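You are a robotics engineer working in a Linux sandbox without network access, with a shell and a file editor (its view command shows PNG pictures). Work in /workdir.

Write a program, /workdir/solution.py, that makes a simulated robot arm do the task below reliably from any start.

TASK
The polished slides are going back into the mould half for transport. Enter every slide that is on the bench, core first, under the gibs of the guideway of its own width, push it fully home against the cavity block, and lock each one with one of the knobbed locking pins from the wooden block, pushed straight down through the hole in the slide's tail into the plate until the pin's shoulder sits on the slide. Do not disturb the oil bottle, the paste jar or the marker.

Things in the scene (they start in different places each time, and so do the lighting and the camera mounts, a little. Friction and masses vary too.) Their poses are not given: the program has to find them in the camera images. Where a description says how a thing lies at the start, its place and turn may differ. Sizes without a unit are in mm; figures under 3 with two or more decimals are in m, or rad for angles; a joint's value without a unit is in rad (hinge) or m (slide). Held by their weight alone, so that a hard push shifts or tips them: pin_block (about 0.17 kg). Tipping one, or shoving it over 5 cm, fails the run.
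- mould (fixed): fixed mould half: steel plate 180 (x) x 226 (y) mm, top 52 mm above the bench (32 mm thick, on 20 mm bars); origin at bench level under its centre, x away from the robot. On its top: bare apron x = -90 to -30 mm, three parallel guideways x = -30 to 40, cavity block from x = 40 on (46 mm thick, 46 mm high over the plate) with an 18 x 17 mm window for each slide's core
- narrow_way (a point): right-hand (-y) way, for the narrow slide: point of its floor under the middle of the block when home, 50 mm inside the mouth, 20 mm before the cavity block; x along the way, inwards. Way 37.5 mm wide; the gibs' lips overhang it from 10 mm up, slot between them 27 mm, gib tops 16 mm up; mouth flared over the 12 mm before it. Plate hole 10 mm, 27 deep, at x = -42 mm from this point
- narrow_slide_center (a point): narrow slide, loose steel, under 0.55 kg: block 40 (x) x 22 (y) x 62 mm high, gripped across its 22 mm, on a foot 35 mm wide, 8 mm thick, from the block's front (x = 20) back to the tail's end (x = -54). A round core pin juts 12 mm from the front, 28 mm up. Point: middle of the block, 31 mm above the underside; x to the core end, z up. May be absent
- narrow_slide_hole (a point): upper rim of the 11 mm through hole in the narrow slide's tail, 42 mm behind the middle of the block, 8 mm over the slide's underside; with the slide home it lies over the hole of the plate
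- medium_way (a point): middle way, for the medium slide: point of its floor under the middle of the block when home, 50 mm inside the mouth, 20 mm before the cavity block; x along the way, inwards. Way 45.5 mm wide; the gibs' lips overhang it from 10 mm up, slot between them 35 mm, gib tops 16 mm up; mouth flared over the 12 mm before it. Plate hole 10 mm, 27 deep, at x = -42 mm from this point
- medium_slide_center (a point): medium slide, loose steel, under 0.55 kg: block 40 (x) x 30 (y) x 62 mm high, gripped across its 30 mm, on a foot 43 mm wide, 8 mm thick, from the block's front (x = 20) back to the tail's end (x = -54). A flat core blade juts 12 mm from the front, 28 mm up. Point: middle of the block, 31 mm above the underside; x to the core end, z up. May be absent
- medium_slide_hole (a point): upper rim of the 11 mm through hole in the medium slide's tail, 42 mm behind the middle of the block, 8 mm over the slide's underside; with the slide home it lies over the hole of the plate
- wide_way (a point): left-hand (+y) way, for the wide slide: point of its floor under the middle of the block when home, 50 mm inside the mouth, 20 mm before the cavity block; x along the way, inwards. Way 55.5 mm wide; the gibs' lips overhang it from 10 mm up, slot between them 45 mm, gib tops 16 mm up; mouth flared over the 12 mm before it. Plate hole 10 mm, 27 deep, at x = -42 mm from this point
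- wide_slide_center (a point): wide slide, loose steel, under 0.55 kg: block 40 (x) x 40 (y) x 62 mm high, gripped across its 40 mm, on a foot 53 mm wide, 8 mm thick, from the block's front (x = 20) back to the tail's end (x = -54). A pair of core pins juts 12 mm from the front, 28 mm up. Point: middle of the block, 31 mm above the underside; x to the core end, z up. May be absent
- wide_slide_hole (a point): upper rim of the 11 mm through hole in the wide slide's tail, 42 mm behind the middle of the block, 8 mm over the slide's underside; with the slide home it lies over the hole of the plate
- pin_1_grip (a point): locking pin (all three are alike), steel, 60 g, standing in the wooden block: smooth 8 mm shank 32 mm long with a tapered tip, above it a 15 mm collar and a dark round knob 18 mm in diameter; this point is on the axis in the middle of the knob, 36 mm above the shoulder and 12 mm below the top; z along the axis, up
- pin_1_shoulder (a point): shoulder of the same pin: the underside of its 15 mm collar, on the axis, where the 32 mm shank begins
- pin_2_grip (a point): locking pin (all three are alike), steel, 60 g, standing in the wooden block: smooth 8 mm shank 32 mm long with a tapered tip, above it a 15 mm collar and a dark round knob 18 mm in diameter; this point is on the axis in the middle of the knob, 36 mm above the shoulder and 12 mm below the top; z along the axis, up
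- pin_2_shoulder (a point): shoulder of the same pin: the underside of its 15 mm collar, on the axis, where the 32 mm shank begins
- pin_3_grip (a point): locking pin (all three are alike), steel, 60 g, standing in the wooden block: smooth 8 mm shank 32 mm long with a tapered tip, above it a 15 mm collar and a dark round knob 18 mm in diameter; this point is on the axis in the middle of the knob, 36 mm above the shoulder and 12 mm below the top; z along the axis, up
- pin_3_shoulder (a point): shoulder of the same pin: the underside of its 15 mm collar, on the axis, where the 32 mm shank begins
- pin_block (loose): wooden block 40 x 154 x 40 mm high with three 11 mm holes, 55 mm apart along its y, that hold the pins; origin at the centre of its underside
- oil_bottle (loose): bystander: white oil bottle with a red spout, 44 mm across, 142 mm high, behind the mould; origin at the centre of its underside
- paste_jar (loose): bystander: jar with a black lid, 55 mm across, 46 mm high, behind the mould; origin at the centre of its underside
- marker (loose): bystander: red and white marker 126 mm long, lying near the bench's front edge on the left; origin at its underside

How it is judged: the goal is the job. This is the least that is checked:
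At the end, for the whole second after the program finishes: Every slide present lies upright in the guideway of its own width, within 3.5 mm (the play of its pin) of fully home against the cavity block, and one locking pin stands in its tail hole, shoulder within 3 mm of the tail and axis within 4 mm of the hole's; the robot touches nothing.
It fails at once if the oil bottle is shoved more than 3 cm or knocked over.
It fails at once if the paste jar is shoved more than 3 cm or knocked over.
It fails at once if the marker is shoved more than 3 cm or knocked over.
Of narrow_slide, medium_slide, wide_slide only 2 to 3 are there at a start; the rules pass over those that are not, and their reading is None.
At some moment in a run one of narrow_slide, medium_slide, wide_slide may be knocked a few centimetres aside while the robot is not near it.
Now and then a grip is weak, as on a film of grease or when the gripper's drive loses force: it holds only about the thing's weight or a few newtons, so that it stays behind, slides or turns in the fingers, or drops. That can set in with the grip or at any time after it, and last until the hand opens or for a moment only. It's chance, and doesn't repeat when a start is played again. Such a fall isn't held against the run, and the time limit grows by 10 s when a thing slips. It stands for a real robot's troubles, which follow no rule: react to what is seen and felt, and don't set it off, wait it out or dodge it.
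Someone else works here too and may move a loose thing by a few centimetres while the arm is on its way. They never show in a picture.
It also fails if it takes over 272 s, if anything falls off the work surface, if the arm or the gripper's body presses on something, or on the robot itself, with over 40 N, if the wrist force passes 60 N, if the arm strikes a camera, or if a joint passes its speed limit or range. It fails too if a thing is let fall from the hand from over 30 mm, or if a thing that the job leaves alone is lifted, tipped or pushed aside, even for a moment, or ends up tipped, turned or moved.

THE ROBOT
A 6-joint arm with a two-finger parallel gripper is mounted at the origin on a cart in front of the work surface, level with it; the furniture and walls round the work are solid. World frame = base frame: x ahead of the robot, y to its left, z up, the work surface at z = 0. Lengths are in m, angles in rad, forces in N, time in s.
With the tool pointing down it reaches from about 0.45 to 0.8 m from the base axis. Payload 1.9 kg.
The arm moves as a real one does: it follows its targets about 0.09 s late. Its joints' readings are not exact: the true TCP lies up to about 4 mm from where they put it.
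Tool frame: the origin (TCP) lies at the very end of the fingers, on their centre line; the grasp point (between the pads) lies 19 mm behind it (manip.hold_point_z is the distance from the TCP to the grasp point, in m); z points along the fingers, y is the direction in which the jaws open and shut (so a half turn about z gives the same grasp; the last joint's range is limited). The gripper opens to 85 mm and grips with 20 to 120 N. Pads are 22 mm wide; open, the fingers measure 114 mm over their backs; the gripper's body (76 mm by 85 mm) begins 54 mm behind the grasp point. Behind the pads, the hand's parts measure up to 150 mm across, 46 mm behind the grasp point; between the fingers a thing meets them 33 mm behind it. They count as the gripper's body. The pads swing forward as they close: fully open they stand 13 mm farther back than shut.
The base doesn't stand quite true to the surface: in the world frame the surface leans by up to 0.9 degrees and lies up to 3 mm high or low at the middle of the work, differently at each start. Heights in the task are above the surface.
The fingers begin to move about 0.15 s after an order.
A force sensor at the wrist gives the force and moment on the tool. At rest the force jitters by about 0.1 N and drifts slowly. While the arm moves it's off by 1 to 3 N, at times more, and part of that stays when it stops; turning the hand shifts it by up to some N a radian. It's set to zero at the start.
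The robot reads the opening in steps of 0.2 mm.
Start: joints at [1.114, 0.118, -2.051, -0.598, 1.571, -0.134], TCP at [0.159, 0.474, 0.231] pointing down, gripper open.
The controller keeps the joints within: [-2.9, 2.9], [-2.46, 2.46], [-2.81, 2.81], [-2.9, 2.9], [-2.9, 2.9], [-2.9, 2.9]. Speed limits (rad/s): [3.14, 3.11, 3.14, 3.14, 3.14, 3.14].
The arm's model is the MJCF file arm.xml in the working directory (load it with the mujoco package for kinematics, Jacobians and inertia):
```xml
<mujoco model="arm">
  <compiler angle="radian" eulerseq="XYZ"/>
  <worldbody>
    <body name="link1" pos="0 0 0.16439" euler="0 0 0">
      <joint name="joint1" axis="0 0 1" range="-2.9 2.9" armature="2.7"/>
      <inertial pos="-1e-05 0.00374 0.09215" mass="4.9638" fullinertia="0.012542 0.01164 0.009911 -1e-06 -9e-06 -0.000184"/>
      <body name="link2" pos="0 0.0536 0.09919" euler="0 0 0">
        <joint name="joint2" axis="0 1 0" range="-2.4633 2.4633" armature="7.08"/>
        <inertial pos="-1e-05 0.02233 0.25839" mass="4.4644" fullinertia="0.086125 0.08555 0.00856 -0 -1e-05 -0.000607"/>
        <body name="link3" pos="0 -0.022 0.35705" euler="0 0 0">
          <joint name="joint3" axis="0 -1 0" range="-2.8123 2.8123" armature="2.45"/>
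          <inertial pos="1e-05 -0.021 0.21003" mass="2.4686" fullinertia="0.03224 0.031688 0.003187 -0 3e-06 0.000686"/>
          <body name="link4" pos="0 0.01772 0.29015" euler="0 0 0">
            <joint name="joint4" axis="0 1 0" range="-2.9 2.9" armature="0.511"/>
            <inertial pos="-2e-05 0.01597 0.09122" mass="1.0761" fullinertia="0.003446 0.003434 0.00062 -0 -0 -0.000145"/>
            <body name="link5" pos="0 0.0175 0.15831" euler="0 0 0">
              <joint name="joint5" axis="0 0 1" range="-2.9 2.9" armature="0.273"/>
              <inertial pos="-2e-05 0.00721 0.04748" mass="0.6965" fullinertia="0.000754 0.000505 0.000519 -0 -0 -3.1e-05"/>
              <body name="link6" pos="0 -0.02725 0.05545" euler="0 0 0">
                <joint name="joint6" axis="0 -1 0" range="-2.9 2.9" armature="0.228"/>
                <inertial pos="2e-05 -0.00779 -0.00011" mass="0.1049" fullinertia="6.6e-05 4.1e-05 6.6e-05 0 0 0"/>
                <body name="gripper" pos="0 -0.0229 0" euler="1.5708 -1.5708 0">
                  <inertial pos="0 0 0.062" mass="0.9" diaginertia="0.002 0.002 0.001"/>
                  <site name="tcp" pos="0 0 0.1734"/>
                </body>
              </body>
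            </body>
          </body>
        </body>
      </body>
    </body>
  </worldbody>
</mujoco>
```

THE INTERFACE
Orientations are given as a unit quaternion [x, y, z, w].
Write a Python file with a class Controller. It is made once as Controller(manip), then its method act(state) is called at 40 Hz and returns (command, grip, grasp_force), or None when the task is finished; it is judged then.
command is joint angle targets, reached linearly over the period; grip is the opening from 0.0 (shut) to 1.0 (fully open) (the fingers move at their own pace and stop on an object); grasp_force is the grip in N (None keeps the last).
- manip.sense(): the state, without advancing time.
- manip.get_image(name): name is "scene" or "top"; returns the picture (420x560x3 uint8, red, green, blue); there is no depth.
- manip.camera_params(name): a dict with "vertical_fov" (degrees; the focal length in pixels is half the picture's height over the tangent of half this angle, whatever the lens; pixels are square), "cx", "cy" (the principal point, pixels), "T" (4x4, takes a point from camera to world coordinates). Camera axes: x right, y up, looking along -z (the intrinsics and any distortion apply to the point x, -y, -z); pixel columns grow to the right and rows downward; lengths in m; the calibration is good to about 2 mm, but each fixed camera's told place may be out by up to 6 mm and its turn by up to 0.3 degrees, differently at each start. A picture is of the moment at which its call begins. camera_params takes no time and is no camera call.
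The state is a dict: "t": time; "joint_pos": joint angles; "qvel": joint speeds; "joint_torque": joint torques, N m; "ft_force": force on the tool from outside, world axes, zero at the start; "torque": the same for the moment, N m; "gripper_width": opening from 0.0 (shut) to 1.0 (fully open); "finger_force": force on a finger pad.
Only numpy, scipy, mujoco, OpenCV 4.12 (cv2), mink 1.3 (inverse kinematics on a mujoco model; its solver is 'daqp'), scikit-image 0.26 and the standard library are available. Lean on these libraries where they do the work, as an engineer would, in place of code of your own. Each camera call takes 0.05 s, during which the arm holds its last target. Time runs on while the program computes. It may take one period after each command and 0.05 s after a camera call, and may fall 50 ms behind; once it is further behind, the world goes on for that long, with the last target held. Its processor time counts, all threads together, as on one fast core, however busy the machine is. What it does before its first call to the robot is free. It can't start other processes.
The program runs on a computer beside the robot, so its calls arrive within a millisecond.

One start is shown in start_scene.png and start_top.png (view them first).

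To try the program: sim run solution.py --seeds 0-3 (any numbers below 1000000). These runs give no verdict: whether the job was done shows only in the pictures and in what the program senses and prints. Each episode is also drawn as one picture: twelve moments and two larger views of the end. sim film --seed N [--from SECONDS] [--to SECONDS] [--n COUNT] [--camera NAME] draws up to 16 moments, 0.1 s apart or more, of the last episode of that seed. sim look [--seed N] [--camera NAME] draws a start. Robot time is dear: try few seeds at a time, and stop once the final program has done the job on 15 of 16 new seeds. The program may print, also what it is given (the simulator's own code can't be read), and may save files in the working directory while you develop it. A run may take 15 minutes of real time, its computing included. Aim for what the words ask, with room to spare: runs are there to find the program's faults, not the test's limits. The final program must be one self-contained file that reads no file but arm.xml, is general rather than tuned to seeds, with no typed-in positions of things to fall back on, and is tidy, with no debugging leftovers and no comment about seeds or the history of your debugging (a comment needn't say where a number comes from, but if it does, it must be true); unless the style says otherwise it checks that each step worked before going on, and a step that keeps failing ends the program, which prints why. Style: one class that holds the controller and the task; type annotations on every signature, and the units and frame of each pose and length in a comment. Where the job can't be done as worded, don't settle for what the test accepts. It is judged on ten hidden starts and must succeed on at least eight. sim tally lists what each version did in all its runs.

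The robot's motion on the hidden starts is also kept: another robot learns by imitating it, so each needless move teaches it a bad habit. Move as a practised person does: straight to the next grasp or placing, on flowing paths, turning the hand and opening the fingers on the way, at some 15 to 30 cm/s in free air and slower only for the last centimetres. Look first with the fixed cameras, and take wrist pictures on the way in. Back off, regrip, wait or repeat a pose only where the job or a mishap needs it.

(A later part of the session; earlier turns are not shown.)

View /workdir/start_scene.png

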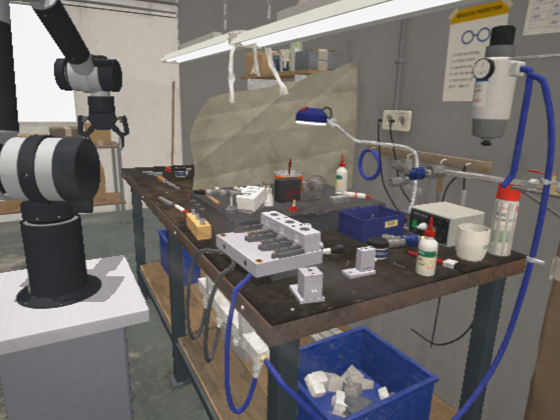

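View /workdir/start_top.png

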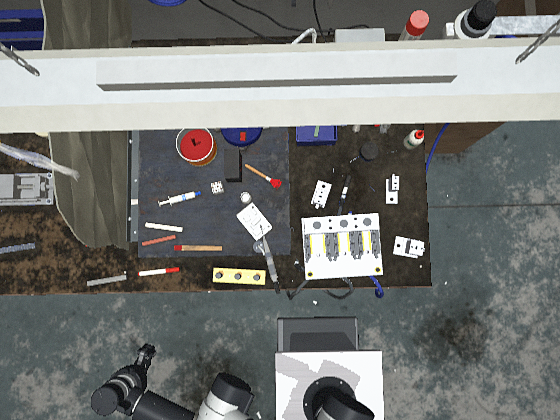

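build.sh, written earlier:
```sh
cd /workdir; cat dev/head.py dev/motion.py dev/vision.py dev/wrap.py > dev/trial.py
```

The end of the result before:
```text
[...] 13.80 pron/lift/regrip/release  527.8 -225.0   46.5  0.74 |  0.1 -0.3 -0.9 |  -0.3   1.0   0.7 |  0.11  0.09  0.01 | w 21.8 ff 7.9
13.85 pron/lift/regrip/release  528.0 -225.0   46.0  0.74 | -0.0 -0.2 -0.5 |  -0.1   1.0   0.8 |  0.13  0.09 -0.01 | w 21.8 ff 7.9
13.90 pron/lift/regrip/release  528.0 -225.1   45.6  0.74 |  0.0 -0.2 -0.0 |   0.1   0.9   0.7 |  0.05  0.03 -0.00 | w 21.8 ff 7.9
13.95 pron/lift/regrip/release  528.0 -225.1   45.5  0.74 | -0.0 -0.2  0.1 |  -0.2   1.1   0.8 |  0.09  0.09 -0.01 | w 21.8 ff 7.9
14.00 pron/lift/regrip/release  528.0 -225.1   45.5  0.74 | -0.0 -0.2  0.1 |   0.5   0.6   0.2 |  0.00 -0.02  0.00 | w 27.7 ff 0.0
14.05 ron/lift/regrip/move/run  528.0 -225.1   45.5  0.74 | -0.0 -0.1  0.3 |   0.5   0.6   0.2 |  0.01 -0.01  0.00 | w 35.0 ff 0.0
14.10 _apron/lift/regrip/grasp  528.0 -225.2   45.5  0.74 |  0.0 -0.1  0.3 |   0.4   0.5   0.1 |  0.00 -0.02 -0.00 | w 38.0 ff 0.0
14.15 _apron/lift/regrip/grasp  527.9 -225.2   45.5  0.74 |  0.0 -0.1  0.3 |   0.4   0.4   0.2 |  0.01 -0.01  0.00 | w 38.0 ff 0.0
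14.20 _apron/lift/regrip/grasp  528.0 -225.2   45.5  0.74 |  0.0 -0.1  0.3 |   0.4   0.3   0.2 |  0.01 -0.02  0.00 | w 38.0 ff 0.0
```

```bash
cd /workdir; cat > /tmp/e2.py <<'E'
from ed import F
m=F('motion.py')
m.r('self.held and self.state["finger_force"] < 0.6 * GRIP','self.held and not 0.8 < self.state["finger_force"] / GRIP < 1.4')
m.r("Notice a grip that weakens;","Notice a slip by the change in finger force;")
m.r("np.diag([0.0035, 0.0035,","np.diag([0.004, 0.004,")
m.r('''            if (yield from self._run(path)) and not (yield from self._lower(entry[2] - 0.012)):
                raise''','''            low = np.flatnonzero(path[:, 2] > min(entry[2] + 0.045, height - 0.005))[-1]
            free = yield from self._run(path[:low])
            if free and self.slipped:       # it may hang lower than it did
                path = self._timed(path[low - 1:], CREEP, 0.06)
                low = 0
            free = free and (yield from self._run(path[low:]))
            if free and not (yield from self._lower(entry[2] - 0.012)):
                raise''')
m.r("early > margin + 0.003","early > margin")
m.w()
v=F('vision.py')
v.r("[:2], 0.0035)","[:2], 0.0045)")
v.w()
w=F('wrap.py')
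w.r("def dbg(s,*a): print(","def dbg(s,*a):\n        if a[0]=='look' and a[3]+a[4]<6 or a[0]=='inspect' and a[3]>45 or a[0]=='inspect pin' and (a[2]<9 or a[3]>.5) or a[0]=='follow' and a[1]=='block' and a[3]>.7 and abs(a[2][:2]).max()<2 or a[0]=='touch' and abs(a[1])<5 or a[0]=='survey': return\n        print(")
w.w()
E
cd /tmp && python e2.py && cd /workdir && sh dev/build.sh && sim run dev/trial.py --seeds 8-15 | cut -c1-240
```

```text
seed 8: ran (37.56 s, 0.56 s of it while the program computed)
  peaks (forces smoothed over 0.04 s; joint_speed as a share of its limit): {'wrist_N': 27.63, 'joint_speed': 0.46}; upsets: ['medium_slide was moved 16 mm at 11.3 s', 'wide_slide knocked at 15.6 s']
  printed:
    log 402014
       [0.0] [('wide', 343, 0.87), ('medium', 286, 0.88), ('narrow', 57, 0.18)]
       [7.2] landed 1.913 7.321
       [10.1] home wide [-1.864  0.186 47.955] -0.619 4.657 [ 1.142 -0.908  0.     0.   ] [ 2.048  0.239 -5.333  0.571]
       [11.4] look medium 237 72 2
       [11.6] follow medium [ 9.39  12.843  0.    -6.82 ] 0.905 0.383
       [12.7] inway (array([ 0.444, -0.06 ,  0.052,  0.082]), -0.009215203579515219, -1.6193917394675839)
       [12.7] level (array([ 0.614, -0.175,  0.   ,  1.241]), 305.3589172363281, 0.8687555786486031) (0.0,)
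       [12.7] again [(array([ 0.614, -0.175,  0.   ,  1.241]), 305.3589172363281, 0.8687555786486031)]
       [17.5] landed -0.033 6.029
       [19.8] home medium [-2.062  0.172 46.318] -0.136 1.694 [ 0.673 -0.865  0.     0.   ] [ 2.129  0.28  -5.313  0.478]
       [27.2] pin wide [0.039 2.265] 1.033 4.882 False
       [34.8] pin medium [0.039 2.135] 0.353 5.097 False
    done: wide, medium home and locked
seed 9: ran (56.63 s, 0.78 s of it while the program computed)
  peaks (forces smoothed over 0.04 s; joint_speed as a share of its limit): {'wrist_N': 18.69, 'joint_speed': 0.41}; upsets: ['narrow_slide was moved 22 mm at 3.3 s', 'wide_slide knocked at 40.4 s']
  printed:
    log 408000
       [0.0] [('wide', 302, 0.77), ('medium', 261, 0.74), ('narrow', 170, 0.72)]
       [3.3] look narrow 348 0 65
       [3.5] follow narrow [-11.666  -6.09    0.     38.137] 0.66 1.0
       [7.5] landed 2.41 6.937
    10.8 s, entering the narrow slide: the fingers slid along the slide
       [12.7] inway (array([ 0.558, -0.099,  0.052,  0.096]), 76.30009460449219, 0.5526948737678758)
       [12.7] level (array([ 0.563, -0.108,  0.   ,  0.08 ]), 59.604225158691406, 0.43149057493361864) (0.052, 0.068)
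       [12.7] level (array([ 0.558, -0.099,  0.052,  0.087]), 55.36736297607422, 0.40081014368661116) (0.052, 0.068)
       [12.7] level (array([ 0.556, -0.097,  0.068,  0.09 ]), 53.112205505371094, 0.38433950190028954) (0.052, 0.068)
       [12.7] level (array([ 0.553, -0.092,  0.098,  0.099]), 47.701393127441406, 0.3451753020024333) (0.052, 0.068)
       [12.7] again [(array([ 0.558, -0.099,  0.052,  0.096]), 76.30009460449219, 0.5526948737678758), (array([ 0.558, -0.099,  0.052,  0.087]), 55.36736297607422, 0.40081014368661116), (array([ 0.556, -0.097,  0.068,  0.09 ]), 53.112205505
       [16.4] home narrow [-5.716 -0.892 45.578] -0.82 1.5 [-0.  0.  0.  0.] [-3.597 -0.971 -6.603 -2.752]
       [21.0] landed 0.717 6.966
       [23.4] home wide [-6.252 -0.7   46.581] 0.221 1.512 [0.002 0.183 0.    0.   ] [-3.622 -0.991 -7.296 -0.761]
       [29.2] landed -0.312 5.899
       [31.6] home medium [-9.232 -1.65  45.621] 2.837 3.184 [0.753 1.048 0.    0.   ] [-5.976 -1.582 -6.914 -1.185]
       [39.0] pin wide [2.249 0.   ] 1.289 4.36 False
       [46.5] pin medium [ 2.249 -0.   ] 1.207 4.571 False
       [51.4] inspect pin medium 14 0.5
       [54.0] pin narrow [ 2.249 -0.54 ] 1.176 4.288 False
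    done: wide, medium, narrow home and locked
seed 10: ran (52.22 s, 0.54 s of it while the program computed)
  peaks (forces smoothed over 0.04 s; joint_speed as a share of its limit): {'wrist_N': 21.98, 'joint_speed': 0.56}; upsets: ['medium_slide knocked at 19.3 s']
  printed:
    log 423255
       [0.0] [('wide', 317, 0.76), ('medium', 257, 0.84), ('narrow', 187, 0.74)]
       [6.8] landed 1.856 7.178
       [9.6] home medium [-0.125 -3.11  47.633] -1.448 2.291 [ 0.064 -0.465  0.     0.   ] [ 0.819 -3.128 -5.189 -1.159]
       [14.7] landed 1.967 5.936
       [18.0] home narrow [ 3.396 -2.951 47.719] -5.312 4.323 [ 1.252 -1.066  0.     0.   ] [ 4.352 -3.494 -7.291  4.906]
       [23.8] landed 0.989 6.847
       [25.9] home wide [-2.12  -2.287 47.336] 3.893 2.039 [1.018 0.9   0.    0.   ] [ 2.998 -3.796 -7.883  6.842]
       [33.2] pin wide [-0.41  -0.445] 0.584 4.379 False
       [37.3] weak 8.169 [ 0.     0.     0.105  0.    -0.002]
       [39.8] touch 35.69 True [-0.645  1.651 10.004  0.376  0.214  0.012]
       [40.3] touch 36.262 True [-1.769  1.131  8.812  0.101  0.38   0.003]
       [42.1] pin medium [-3.893 -0.097] 4.321 4.665 True
       [49.6] pin narrow [-0.41  -0.445] 0.918 4.54 False
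    done: wide, medium, narrow home and locked
seed 11: ran (52.94 s, 0.69 s of it while the program computed)
  peaks (forces smoothed over 0.04 s; joint_speed as a share of its limit): {'wrist_N': 28.67, 'joint_speed': 0.49}; upsets: ['wide_slide knocked at 29.5 s']
  printed:
    log 387829
       [0.0] [('wide', 363, 0.86), ('medium', 271, 0.77), ('narrow', 141, 0.53), ('medium', 30, 0.23)]
       [7.1] landed -0.678 7.166
       [9.7] home narrow [-0.306  0.207 46.188] -1.488 3.324 [ 0.243 -0.791  0.     0.   ] [ 2.884 -0.58   1.872  0.531]
       [9.7] look medium 407 7 0
       [14.3] landed -0.876 6.458
       [16.8] home medium [ 1.924 -0.176 45.862] -1.57 1.679 [0.238 0.529 0.    0.   ] [ 3.86  -0.452  2.683 -2.124]
       [24.0] landed -0.714 6.601
       [28.0] home wide [13.554  0.337 45.934] -13.069 4.833 [ 1.992 -0.109  0.     0.   ] [ 9.909 -0.937  3.204 -3.309]
       [35.2] pin wide [-0.234  0.513] 0.75 4.34 False
       [42.9] pin medium [-0.268  0.513] 0.835 4.595 False
       [50.4] pin narrow [-0.308  0.513] 0.905 4.289 False
    done: wide, medium, narrow home and locked
seed 12: ran (53.18 s, 0.53 s of it while the program computed)
  peaks (forces smoothed over 0.04 s; joint_speed as a share of its limit): {'wrist_N': 32.74, 'joint_speed': 0.52}; upsets: ['narrow_slide knocked at 15.1 s']
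  printed:
    log 385319
       [0.0] [('wide', 332, 0.84), ('medium', 272, 0.83), ('narrow', 199, 0.79)]
       [7.4] landed -3.732 7.323
       [7.9] stall 0.078 [-10.54   -9.418  13.105  -2.04    2.077  -0.041] 0.004
       [11.2] home wide [-3.797 -4.711 43.655] 2.021 1.501 [-0.001 -0.016  0.     0.   ] [-0.468 -4.408 10.051 -2.909]
       [15.6] landed -0.035 5.993
       [17.8] home medium [-3.533 -4.531 46.59 ] 0.683 1.505 [-0.004 -0.122  0.     0.   ] [-0.503 -4.429 10.025 -3.022]
       [17.8] look narrow 358 228 19
       [17.8] follow narrow [ 44.085  -3.205   0.    514.955] -0.033 1.0
       [19.5] look narrow 98 37 0
       [19.7] follow narrow [ 44.071 -19.787   0.     -3.165] 0.082 0.054
       [20.8] inway (array([ 0.47 , -0.063,  0.052, -0.124]), -50.24729782342911, -77.72913566912739)
       [20.8] level (array([ 0.648, -0.233,  0.   ,  0.789]), 235.54837799072266, 0.8200899967303806) (0.0,)
       [20.8] again [(array([ 0.648, -0.233,  0.   ,  0.789]), 235.54837799072266, 0.8200899967303806)]
       [25.8] landed -0.808 5.702
       [28.1] home narrow [-2.746 -4.456 46.007] -0.569 1.936 [ 0.291 -0.801  0.     0.   ] [ 0.117 -4.528 10.889 -4.039]
       [35.6] pin wide [1.691 0.   ] 1.05 4.42 False
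       [43.2] pin medium [1.691 0.   ] 1.142 4.825 False
       [50.5] pin narrow [1.691 0.   ] 1.109 4.332 False
    done: wide, medium, narrow home and locked
seed 13: ran (22.92 s, 0.54 s of it while the program computed)
  peaks (forces smoothed over 0.04 s; joint_speed as a share of its limit): {'wrist_N': 55.7, 'joint_speed': 0.23}; upsets: ['narrow_slide was moved 32 mm at 3.5 s']
  printed:
    log 431972
       [0.0] [('wide', 362, 0.84), ('medium', 312, 0.89), ('narrow', 263, 0.89)]
       [3.8] bump [-10.608   0.859  56.34   -0.013   4.266   0.011] [0.67  0.027 0.069 1.634 0.   ]
    3.8 s, entering the medium slide: the fingers landed on something
       [5.3] inway (array([ 0.479, -0.053,  0.052, -0.077]), 15.758201599121094, 0.1451725381219512)
       [5.3] level (array([0.67 , 0.03 , 0.   , 1.639]), 295.9868698120117, 0.8394762909706264) (0.0,)
       [5.3] again [(array([0.67 , 0.03 , 0.   , 1.639]), 295.9868698120117, 0.8394762909706264)]
       [8.1] bump [-7.792  0.265 23.029  0.062  2.478 -0.037] [0.669 0.028 0.07  1.639 0.   ]
    8.1 s, entering the medium slide: the fingers landed on something
       [9.6] inway (array([ 0.478, -0.057,  0.052, -0.042]), 0.22792816162109375, 0.0025622412062733524)
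       [9.6] level (array([0.67 , 0.03 , 0.   , 1.638]), 296.3494186401367, 0.8411443534489078) (0.0,)
       [9.6] again [(array([0.67 , 0.03 , 0.   , 1.638]), 296.3494186401367, 0.8411443534489078)]
       [12.3] bump [-7.884  0.83  22.973  0.082  2.483 -0.014] [0.669 0.028 0.07  1.639 0.   ]
    12.3 s, entering the medium slide: the fingers landed on something
       [13.8] inway (array([ 0.478, -0.057,  0.052, -0.042]), 0.19635009765625, 0.002205134744990511)
       [13.8] level (array([0.67 , 0.03 , 0.   , 1.638]), 295.62115478515625, 0.8386621192357242) (0.0,)
       [13.8] again [(array([0.67 , 0.03 , 0.   , 1.638]), 295.62115478515625, 0.8386621192357242)]
       [16.6] bump [-7.413  0.098 23.124  0.067  2.503 -0.01 ] [0.669 0.028 0.07  1.638 0.   ]
    16.6 s, entering the medium slide: the fingers landed on something
       [18.1] inway (array([ 0.478, -0.057,  0.052, -0.042]), 0.07550811767578125, 0.0008451152253379224)
       [18.1] level (array([0.67 , 0.03 , 0.   , 1.638]), 295.1209526062012, 0.8379048095943604) (0.0,)
       [18.1] again [(array([0.67 , 0.03 , 0.   , 1.638]), 295.1209526062012, 0.8379048095943604)]
       [20.8] bump [-8.154  0.531 23.037  0.075  2.514 -0.03 ] [0.669 0.028 0.07  1.638 0.   ]
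    20.8 s, entering the medium slide: the fingers landed on something
    stopped: entering the medium slide failed 5 times
seed 14: ran (39.75 s, 0.47 s of it while the program computed)
  peaks (forces smoothed over 0.04 s; joint_speed as a share of its limit): {'wrist_N': 30.55, 'joint_speed': 0.39}
  printed:
    log 385058
       [0.0] [('wide', 347, 0.87), ('narrow', 205, 0.78)]
       [7.0] landed 4.409 8.061
       [9.4] weak 31.343 [ 0.085  0.003  0.005  0.    -0.001]
       [9.4] home narrow [-6.038 -6.416 51.334] 3.7 2.027 [0.026 0.357 0.    0.   ] [-1.008 -6.106 -8.226 -7.441]
       [14.5] landed -3.656 7.283
       [16.9] home wide [-2.332 -6.089 43.489] -1.468 1.501 [-0.005  0.063  0.     0.   ] [ -0.994  -6.138  -0.858 -14.461]
       [23.9] touch 29.609 True [-0.068 -0.944  5.607 -0.137  0.022  0.013]
       [24.5] touch 29.076 True [-0.692  0.645  8.429  0.177  0.175  0.013]
       [25.2] touch 29.243 True [-0.584 -0.371  8.562  0.022  0.052  0.014]
       [27.1] pin wide [6.519 0.745] -2.339 5.284 False
       [27.1] follow block [-3.031 -0.499  0.    -1.187] 0.829 1.0
       [34.8] touch 31.108 True [ 0.101  0.494  8.052  0.326  0.166 -0.003]
       [35.3] touch 31.313 True [-0.931  0.855  7.888  0.25   0.327 -0.008]
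       [37.1] pin narrow [3.039 0.372] -0.647 5.193 False
       [37.1] follow block [-2.577 -0.089  0.    50.106] 0.848 1.0
    done: wide, narrow home and locked
seed 15: ran (77.55 s, 0.75 s of it while the program computed)
  peaks (forces smoothed over 0.04 s; joint_speed as a share of its limit): {'wrist_N': 52.53, 'joint_speed': 0.54}; upsets: ['wide_slide knocked at 36.6 s']
  printed:
    log 395005
       [0.0] [('wide', 359, 0.85), ('medium', 313, 0.86), ('narrow', 224, 0.81), ('narrow', -9, -0.08)]
       [7.2] landed -0.748 6.791
       [9.6] home medium [-1.39  -3.479 45.749] 1.388 1.704 [0.047 0.2   0.    0.   ] [ 1.169 -3.591  2.267 -0.06 ]
       [15.8] landed 2.97 5.841
       [19.1] home narrow [ 1.442 -3.432 49.341] -3.663 6.356 [ 1.986 -0.238  0.     0.   ] [ 2.91  -3.808  2.928  9.8  ]
       [25.8] landed 1.614 6.751
       [28.1] home wide [-0.165 -3.352 48.741] -0.232 1.96 [1.979 0.035 0.    0.   ] [ 2.967 -3.79   2.288 13.219]
       [35.2] pin wide [ 0. -0.] 1.441 4.327 False
       [37.8] inspect pin wide 51 0.235
    no pin stands in the wide slide
       [42.7] pin medium [-0.035 -0.   ] 1.086 4.527 False
       [45.2] inspect pin medium 49 0.245
    no pin stands in the medium slide
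       [47.4] weak 5.458 [ 0.067 -0.063  0.142 -0.866 -0.004]
       [48.1] bump [-3.551  2.868 62.919  0.736  0.065 -0.001] [ 0.51   0.065  0.185 -0.115 -0.016]
       [48.1] touch 80.205 True [ 0.533  1.891 64.092  0.544 -0.211 -0.004]
       [48.6] touch 82.786 True [-0.659  0.346  8.849  0.158 -0.065  0.013]
       [49.4] touch 82.773 True [-0.227  0.557  8.712  0.089  0.129 -0.008]
       [50.2] touch 82.656 True [ 0.086  0.259  7.608  0.079 -0.113  0.004]
       [51.1] touch 82.684 True [-0.428 -0.269  9.307  0.055  0.201  0.004]
       [51.9] touch 82.788 True [0.135 0.436 8.798 0.224 0.01  0.003]
       [52.6] touch 82.804 True [-0.13   0.096  7.946  0.022  0.052 -0.005]
       [53.4] touch 82.805 True [-0.674 -0.138  8.329  0.141  0.119 -0.008]
       [54.1] touch 82.794 True [-1.063 -0.257  8.792 -0.06   0.077  0.009]
       [54.9] touch 82.406 True [ 0.391 -0.01   8.017  0.112 -0.099  0.   ]
       [55.6] touch 82.723 True [ 0.606 -0.054  7.794  0.006 -0.08  -0.017]
       [56.5] touch 82.649 True [-0.584  0.532  9.03   0.161  0.143  0.01 ]
       [57.3] touch 82.677 True [-1.402  0.765  9.866  0.02   0.255  0.014]
       [60.3] touch 50.976 True [ 0.935  0.36   7.956  0.019 -0.235  0.005]
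    60.9 s, locking the wide slide: the pin does not find its hole
       [63.5] touch 33.307 True [-1.44  -2.039 11.645 -0.292  0.47   0.026]
       [64.0] touch 33.432 True [-1.148 -1.317  8.939 -0.233  0.349  0.013]
       [64.8] touch 33.265 True [-2.181 -2.052 10.293 -0.265  0.463  0.048]
       [65.5] touch 33.502 True [-1.582 -1.061  7.734 -0.211  0.34   0.021]
       [66.3] touch 33.238 True [-1.128 -1.245 10.473 -0.286  0.339  0.019]
       [67.1] touch 33.375 True [-1.709 -1.634  9.521 -0.229  0.335  0.024]
       [67.8] touch 33.355 True [-1.654 -1.063  9.653 -0.14   0.474  0.035]
       [68.5] touch 33.25 True [-1.209 -1.902 11.966 -0.362  0.445  0.026]
       [69.2] touch 33.314 True [-1.819 -1.596  9.639 -0.174  0.455  0.011]
       [70.0] touch 33.415 True [-1.033 -2.088 10.738 -0.357  0.373  0.013]
       [70.7] touch 33.452 True [-2.446 -0.609  8.014 -0.111  0.41   0.029]
       [71.5] touch 33.239 True [-1.616 -1.61  10.815 -0.312  0.353  0.026]
       [72.2] touch 33.319 True [-2.215 -1.141  8.341 -0.148  0.402  0.023]
       [73.1] touch 33.495 True [-1.833 -1.547  8.322 -0.211  0.361  0.025]
    putting it back: the pin does not find its hole
       [75.1] again [(array([ 0.383,  0.265,  0.   , -0.038]), 633.3169403076172, 0.8280974480814225)]
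       [75.1] knob 0.0 0.8876502
       [75.1] knob 0.055 0.8929925
       [75.1] knob -0.055 0.8866733
    75.1 s, locking the wide slide: no pin is left in the block
    75.3 s, locking the wide slide: no pin is left in the block
    75.4 s, locking the wide slide: no pin is left in the block
    75.5 s, locking the wide slide: no pin is left in the block
    stopped: locking the wide slide failed 5 times
seed 8 drawn, picture: /workdir/pics/film_29_8.png
seed 9 drawn, picture: /workdir/pics/film_29_9.png
seed 10 drawn, picture: /workdir/pics/film_29_10.png
seed 11 drawn, picture: /workdir/pics/film_29_11.png
seed 12 drawn, picture: /workdir/pics/film_29_12.png
seed 13 drawn, picture: /workdir/pics/film_29_13.png
seed 14 drawn, picture: /workdir/pics/film_29_14.png
seed 15 drawn, picture: /workdir/pics/film_29_15.png
8 run
```

```bash
cd /workdir; cat > /tmp/c.py <<'E'
import sys; sys.path.insert(0,'dev')
from common import *
np.set_printoptions(precision=3,suppress=True,linewidth=200)
for k,n,t in (('401147','narrow',16.2),('398252','narrow',3.2),('402014','medium',11.3),('408000','narrow',3.3),('431972','narrow',3.5),('409878','medium',30.2),('385319','narrow',15.1),('402014','wide',15.6),('423255','medium',19.3),('419137','medium',21.0),('387829','wide',29.5)):
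    d=readlog(k); P=[p for p in d['pic'] if p[0]<t and p[4]][-1][4] if t>4 else d['pic'][2][4]
    r=min(d['log'],key=lambda r:abs(r['t']-t)); print(k,n,t,r['tcp'][:3],r['tag'],{m:(round(np.linalg.norm(r['tcp'][:2]-P[m][:2]),3),round(np.linalg.norm(r['tcp'][:3]-P[m][:3]-[0,0,.031]),3)) for m in P if m not in('mould','block')})
ims=[]
d=readlog('431972'); ims.append(cv2.resize(d['pic'][0][2][140:290,280:450],None,fx=4,fy=4,interpolation=cv2.INTER_CUBIC)); print(d['pic'][2][4])
d=readlog('395005'); ims.append(cv2.resize([p for p in d['pic'] if p[0]>45][0][2][140:290,280:450],None,fx=4,fy=4,interpolation=cv2.INTER_CUBIC))
d=readlog('408000'); 
for p in d['pic'][2:4]: print(p[0]); ims.append(cv2.resize(p[2][140:290,250:420],None,fx=4,fy=4,interpolation=cv2.INTER_CUBIC))
cv2.imwrite('/tmp/m.png',np.vstack([np.hstack(ims[:2]),np.hstack(ims[2:])])[:,:,::-1])
E
python /tmp/c.py; sim film --seed 13 --from 7.6 --to 8.3 --n 4 --camera scene; python dev/show.py 395005 47.9 48.3 1;  python dev/show.py 385319 7.2 8.0 2
```

View /tmp/m.png

```text
401147 narrow 16.2 [ 0.473 -0.102  0.157] enter/approach/run {'narrow': (np.float64(0.129), np.float64(0.181)), 'medium': (np.float64(0.215), np.float64(0.249)), 'wide': (np.float64(0.121), np.float64(0.175))}
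398252 narrow 3.2 [0.634 0.073 0.175] enter/approach/run {'wide': (np.float64(0.341), np.float64(0.37)), 'medium': (np.float64(0.044), np.float64(0.151)), 'narrow': (np.float64(0.264), np.float64(0.301))}
402014 medium 11.3 [ 0.581 -0.067  0.159] enter/approach/run {'medium': (np.float64(0.124), np.float64(0.178)), 'wide': (np.float64(0.146), np.float64(0.165))}
408000 narrow 3.3 [0.676 0.087 0.18 ] enter/approach/brake {'wide': (np.float64(0.345), np.float64(0.375)), 'medium': (np.float64(0.369), np.float64(0.398)), 'narrow': (np.float64(0.099), np.float64(0.179))}
431972 narrow 3.5 [0.67  0.028 0.147] enter/approach/run {'medium': (np.float64(0.001), np.float64(0.116)), 'narrow': (np.float64(0.247), np.float64(0.273)), 'wide': (np.float64(0.369), np.float64(0.386))}
409878 medium 30.2 [0.468 0.2   0.226] lock/run {'medium': (np.float64(0.226), np.float64(0.267)), 'wide': (np.float64(0.158), np.float64(0.213))}
385319 narrow 15.1 [ 0.426 -0.006  0.104] enter/set_on_apron/lower {'wide': (np.float64(0.123), np.float64(0.125)), 'medium': (np.float64(0.163), np.float64(0.179)), 'narrow': (np.float64(0.276), np.float64(0.285))}
402014 wide 15.6 [ 0.61  -0.173  0.145] enter/set_on_apron/run {'medium': (np.float64(0.004), np.float64(0.114)), 'wide': (np.float64(0.256), np.float64(0.263))}
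423255 medium 19.3 [ 0.569 -0.204  0.159] enter/approach/run {'medium': (np.float64(0.173), np.float64(0.189)), 'wide': (np.float64(0.079), np.float64(0.15)), 'narrow': (np.float64(0.123), np.float64(0.144))}
419137 medium 21.0 [0.473 0.023 0.181] lock/approach/run {'wide': (np.float64(0.09), np.float64(0.133)), 'medium': (np.float64(0.166), np.float64(0.192))}
387829 wide 29.5 [0.431 0.201 0.181] lock/approach/run {'wide': (np.float64(0.155), np.float64(0.184)), 'medium': (np.float64(0.231), np.float64(0.251)), 'narrow': (np.float64(0.298), np.float64(0.313))}
{'mould': array([ 0.529, -0.007,  0.   , -0.066]), 'block': array([0.379, 0.271, 0.   , 0.039]), 'medium': array([0.67 , 0.029, 0.   , 1.635]), 'narrow': array([ 0.612, -0.212,  0.   ,  4.239]), 'wide': array([ 0.438, -0.258,  0.   ,  3.169])}
3.2667
3.4917
picture: /workdir/pics/part_1_13.png
47.90 lock/run  501.5   72.7  208.5 -0.05 |  4.7 -10.3 -18.2 |  -0.2  -0.6  -0.3 | -0.04  0.00 -0.02 | w 16.8 ff 25.6
47.92 lock/run  503.5   70.5  206.1 -0.07 |  3.0 -8.4 -20.1 |   0.2  -0.2   0.4 | -0.04 -0.03 -0.03 | w 16.8 ff 25.6
47.95 lock/run  505.1   68.7  203.4 -0.08 |  1.3 -6.7 -22.3 |   0.2  -0.4   0.5 | -0.05 -0.06 -0.01 | w 16.8 ff 25.6
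47.98 lock/run  506.4   67.2  200.2 -0.10 |  0.0 -5.2 -24.4 |   0.9  -0.4   0.2 | -0.06 -0.04 -0.01 | w 16.8 ff 25.6
48.00 lock/run  507.3   66.2  196.5 -0.11 | -0.8 -4.2 -25.8 |  -0.2  -0.7   1.7 | -0.03 -0.07 -0.02 | w 16.8 ff 25.6
48.02 lock/run  507.8   65.5  192.3 -0.11 | -1.3 -3.5 -26.3 |  -0.2  -0.5   1.0 | -0.02 -0.04 -0.01 | w 16.8 ff 25.6
48.05 lock/run  508.1   65.2  187.7 -0.11 | -1.6 -3.2 -26.0 |  -0.3  -0.7   0.9 | -0.02 -0.04 -0.01 | w 16.8 ff 25.6
48.08 lock/run  509.8   65.2  185.1 -0.11 |  0.0  0.0  1.0 |  -3.6   2.9  62.9 |  0.74  0.06 -0.00 | w 16.8 ff 32.6
48.10 lock/seat_pin/lower  512.9   65.1  183.9 -0.12 | -3.0  0.1  0.2 |  -1.6  -1.4  57.5 |  0.23  0.24  0.01 | w 16.8 ff 32.8
48.12 lock/seat_pin/run  514.7   65.1  182.9 -0.12 | -4.9  0.1  2.2 |   0.5   1.9  63.7 |  0.55 -0.21  0.00 | w 16.8 ff 35.1
48.15 lock/seat_pin/run  514.7   65.2  183.1 -0.12 | -4.9 -0.0  3.0 |   0.7   2.2  38.1 |  0.67 -0.28  0.02 | w 16.8 ff 32.5
48.17 lock/seat_pin/run  513.7   65.4  183.8 -0.12 | -3.8 -0.4  3.1 |   1.9   1.3  16.1 |  0.33 -0.44 -0.01 | w 16.8 ff 30.0
48.20 lock/seat_pin/run  512.3   65.6  184.7 -0.12 | -2.5 -1.3  2.4 |   0.4  -0.3   4.6 |  0.04 -0.16 -0.01 | w 16.8 ff 28.4
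48.23 lock/seat_pin/run  511.2   65.6  185.7 -0.12 | -1.3 -2.4  1.4 |  -0.2  -0.6  -1.0 |  0.03  0.03 -0.02 | w 16.8 ff 28.0
48.25 lock/seat_pin/run  510.4   65.6  186.7 -0.12 | -0.5 -3.2  0.5 |   0.2  -0.9  -0.4 | -0.01  0.03 -0.01 | w 16.8 ff 28.0
48.27 lock/seat_pin/run  510.0   65.6  187.5 -0.12 | -0.1 -3.6 -0.4 |   0.2  -0.3   0.0 |  0.02  0.01 -0.00 | w 16.8 ff 28.0
48.30 lock/seat_pin/run  509.9   65.6  188.1 -0.12 |  0.0 -4.1 -1.0 |   0.3  -0.6  -0.2 |  0.01  0.02 -0.01 | w 16.8 ff 28.0
7.21 enter/set_on_apron/lower  435.7   75.1   96.5 -0.09 | -0.0  0.0 -1.7 |  -0.6   0.3  -3.9 | -0.03 -0.02  0.02 | w 39.6 ff 23.6
7.26 enter/set_on_apron/lower  435.7   75.1   95.7 -0.09 | -0.0  0.0 -1.6 |  -0.8   0.3  -3.9 | -0.02 -0.03  0.03 | w 39.6 ff 23.6
7.31 enter/set_on_apron/lower  435.7   75.1   94.9 -0.09 | -0.0  0.0 -1.6 |  -0.8   0.1  -4.0 | -0.02 -0.06  0.03 | w 39.6 ff 23.6
7.36 enter/set_on_apron/lower  435.8   75.1   94.3 -0.09 | -0.1  0.0  0.2 |  -4.6   1.0   7.9 | -0.14  0.65 -0.03 | w 39.6 ff 24.9
7.41 enter/push_home  436.3   75.1   94.3 -0.09 |  0.8 -0.1  0.3 |  -2.1   0.2   7.4 | -0.27  0.50 -0.04 | w 39.6 ff 25.0
7.46 enter/push_home  436.3   75.1   94.3 -0.09 |  2.3 -0.3  0.4 |  -2.3   0.2   6.7 | -0.28  0.48 -0.03 | w 39.6 ff 24.9
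7.51 enter/push_home  436.5   75.1   94.3 -0.09 |  3.6 -0.4  0.6 |  -3.7   0.4  10.3 | -0.29  0.73 -0.04 | w 39.6 ff 25.3
7.56 enter/push_home  437.4   75.1   94.3 -0.09 |  4.3 -0.5  0.7 |  -1.9   0.1   3.7 | -0.19  0.39 -0.02 | w 39.6 ff 24.6
7.61 enter/push_home  438.5   75.1   94.4 -0.09 |  4.6 -0.7  0.6 |  -0.7   0.4  -1.2 | -0.08  0.08  0.00 | w 39.6 ff 23.9
7.66 enter/push_home  439.9   75.2   94.5 -0.09 |  4.8 -0.9  0.5 |  -0.5   0.1  -4.2 | -0.02 -0.00  0.03 | w 39.6 ff 23.7
7.71 enter/push_home  441.5   75.2   94.6 -0.09 |  4.6 -1.0  0.3 |  -0.4   0.2  -3.7 | -0.02 -0.03  0.02 | w 39.6 ff 23.7
7.76 enter/push_home  443.4   75.2   94.8 -0.09 |  4.2 -1.2  0.2 |  -0.3   0.5  -3.9 | -0.03 -0.03  0.02 | w 39.6 ff 23.7
7.81 enter/push_home  445.0   75.1   94.8 -0.09 |  3.9 -1.3  0.2 |  -3.9  -4.8  -3.1 | -1.16  0.75 -0.01 | w 39.6 ff 23.8
7.86 enter/push_home  446.2   74.9   94.5 -0.09 | -0.4  0.0  0.0 | -11.0  -9.3   8.2 | -2.05  2.06 -0.03 | w 39.6 ff 25.3
7.91 enter/push_home/move/run  447.2   74.5   94.6 -0.09 | -2.3  1.5 -0.1 |  -6.0 -10.2  -0.2 | -2.11  1.30 -0.06 | w 39.6 ff 24.3
7.96 enter/push_home/move/run  447.0   74.5   94.5 -0.09 | -3.0  2.5  0.0 |  -0.9  -9.0   0.8 | -1.88  0.11 -0.19 | w 39.6 ff 23.1
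```

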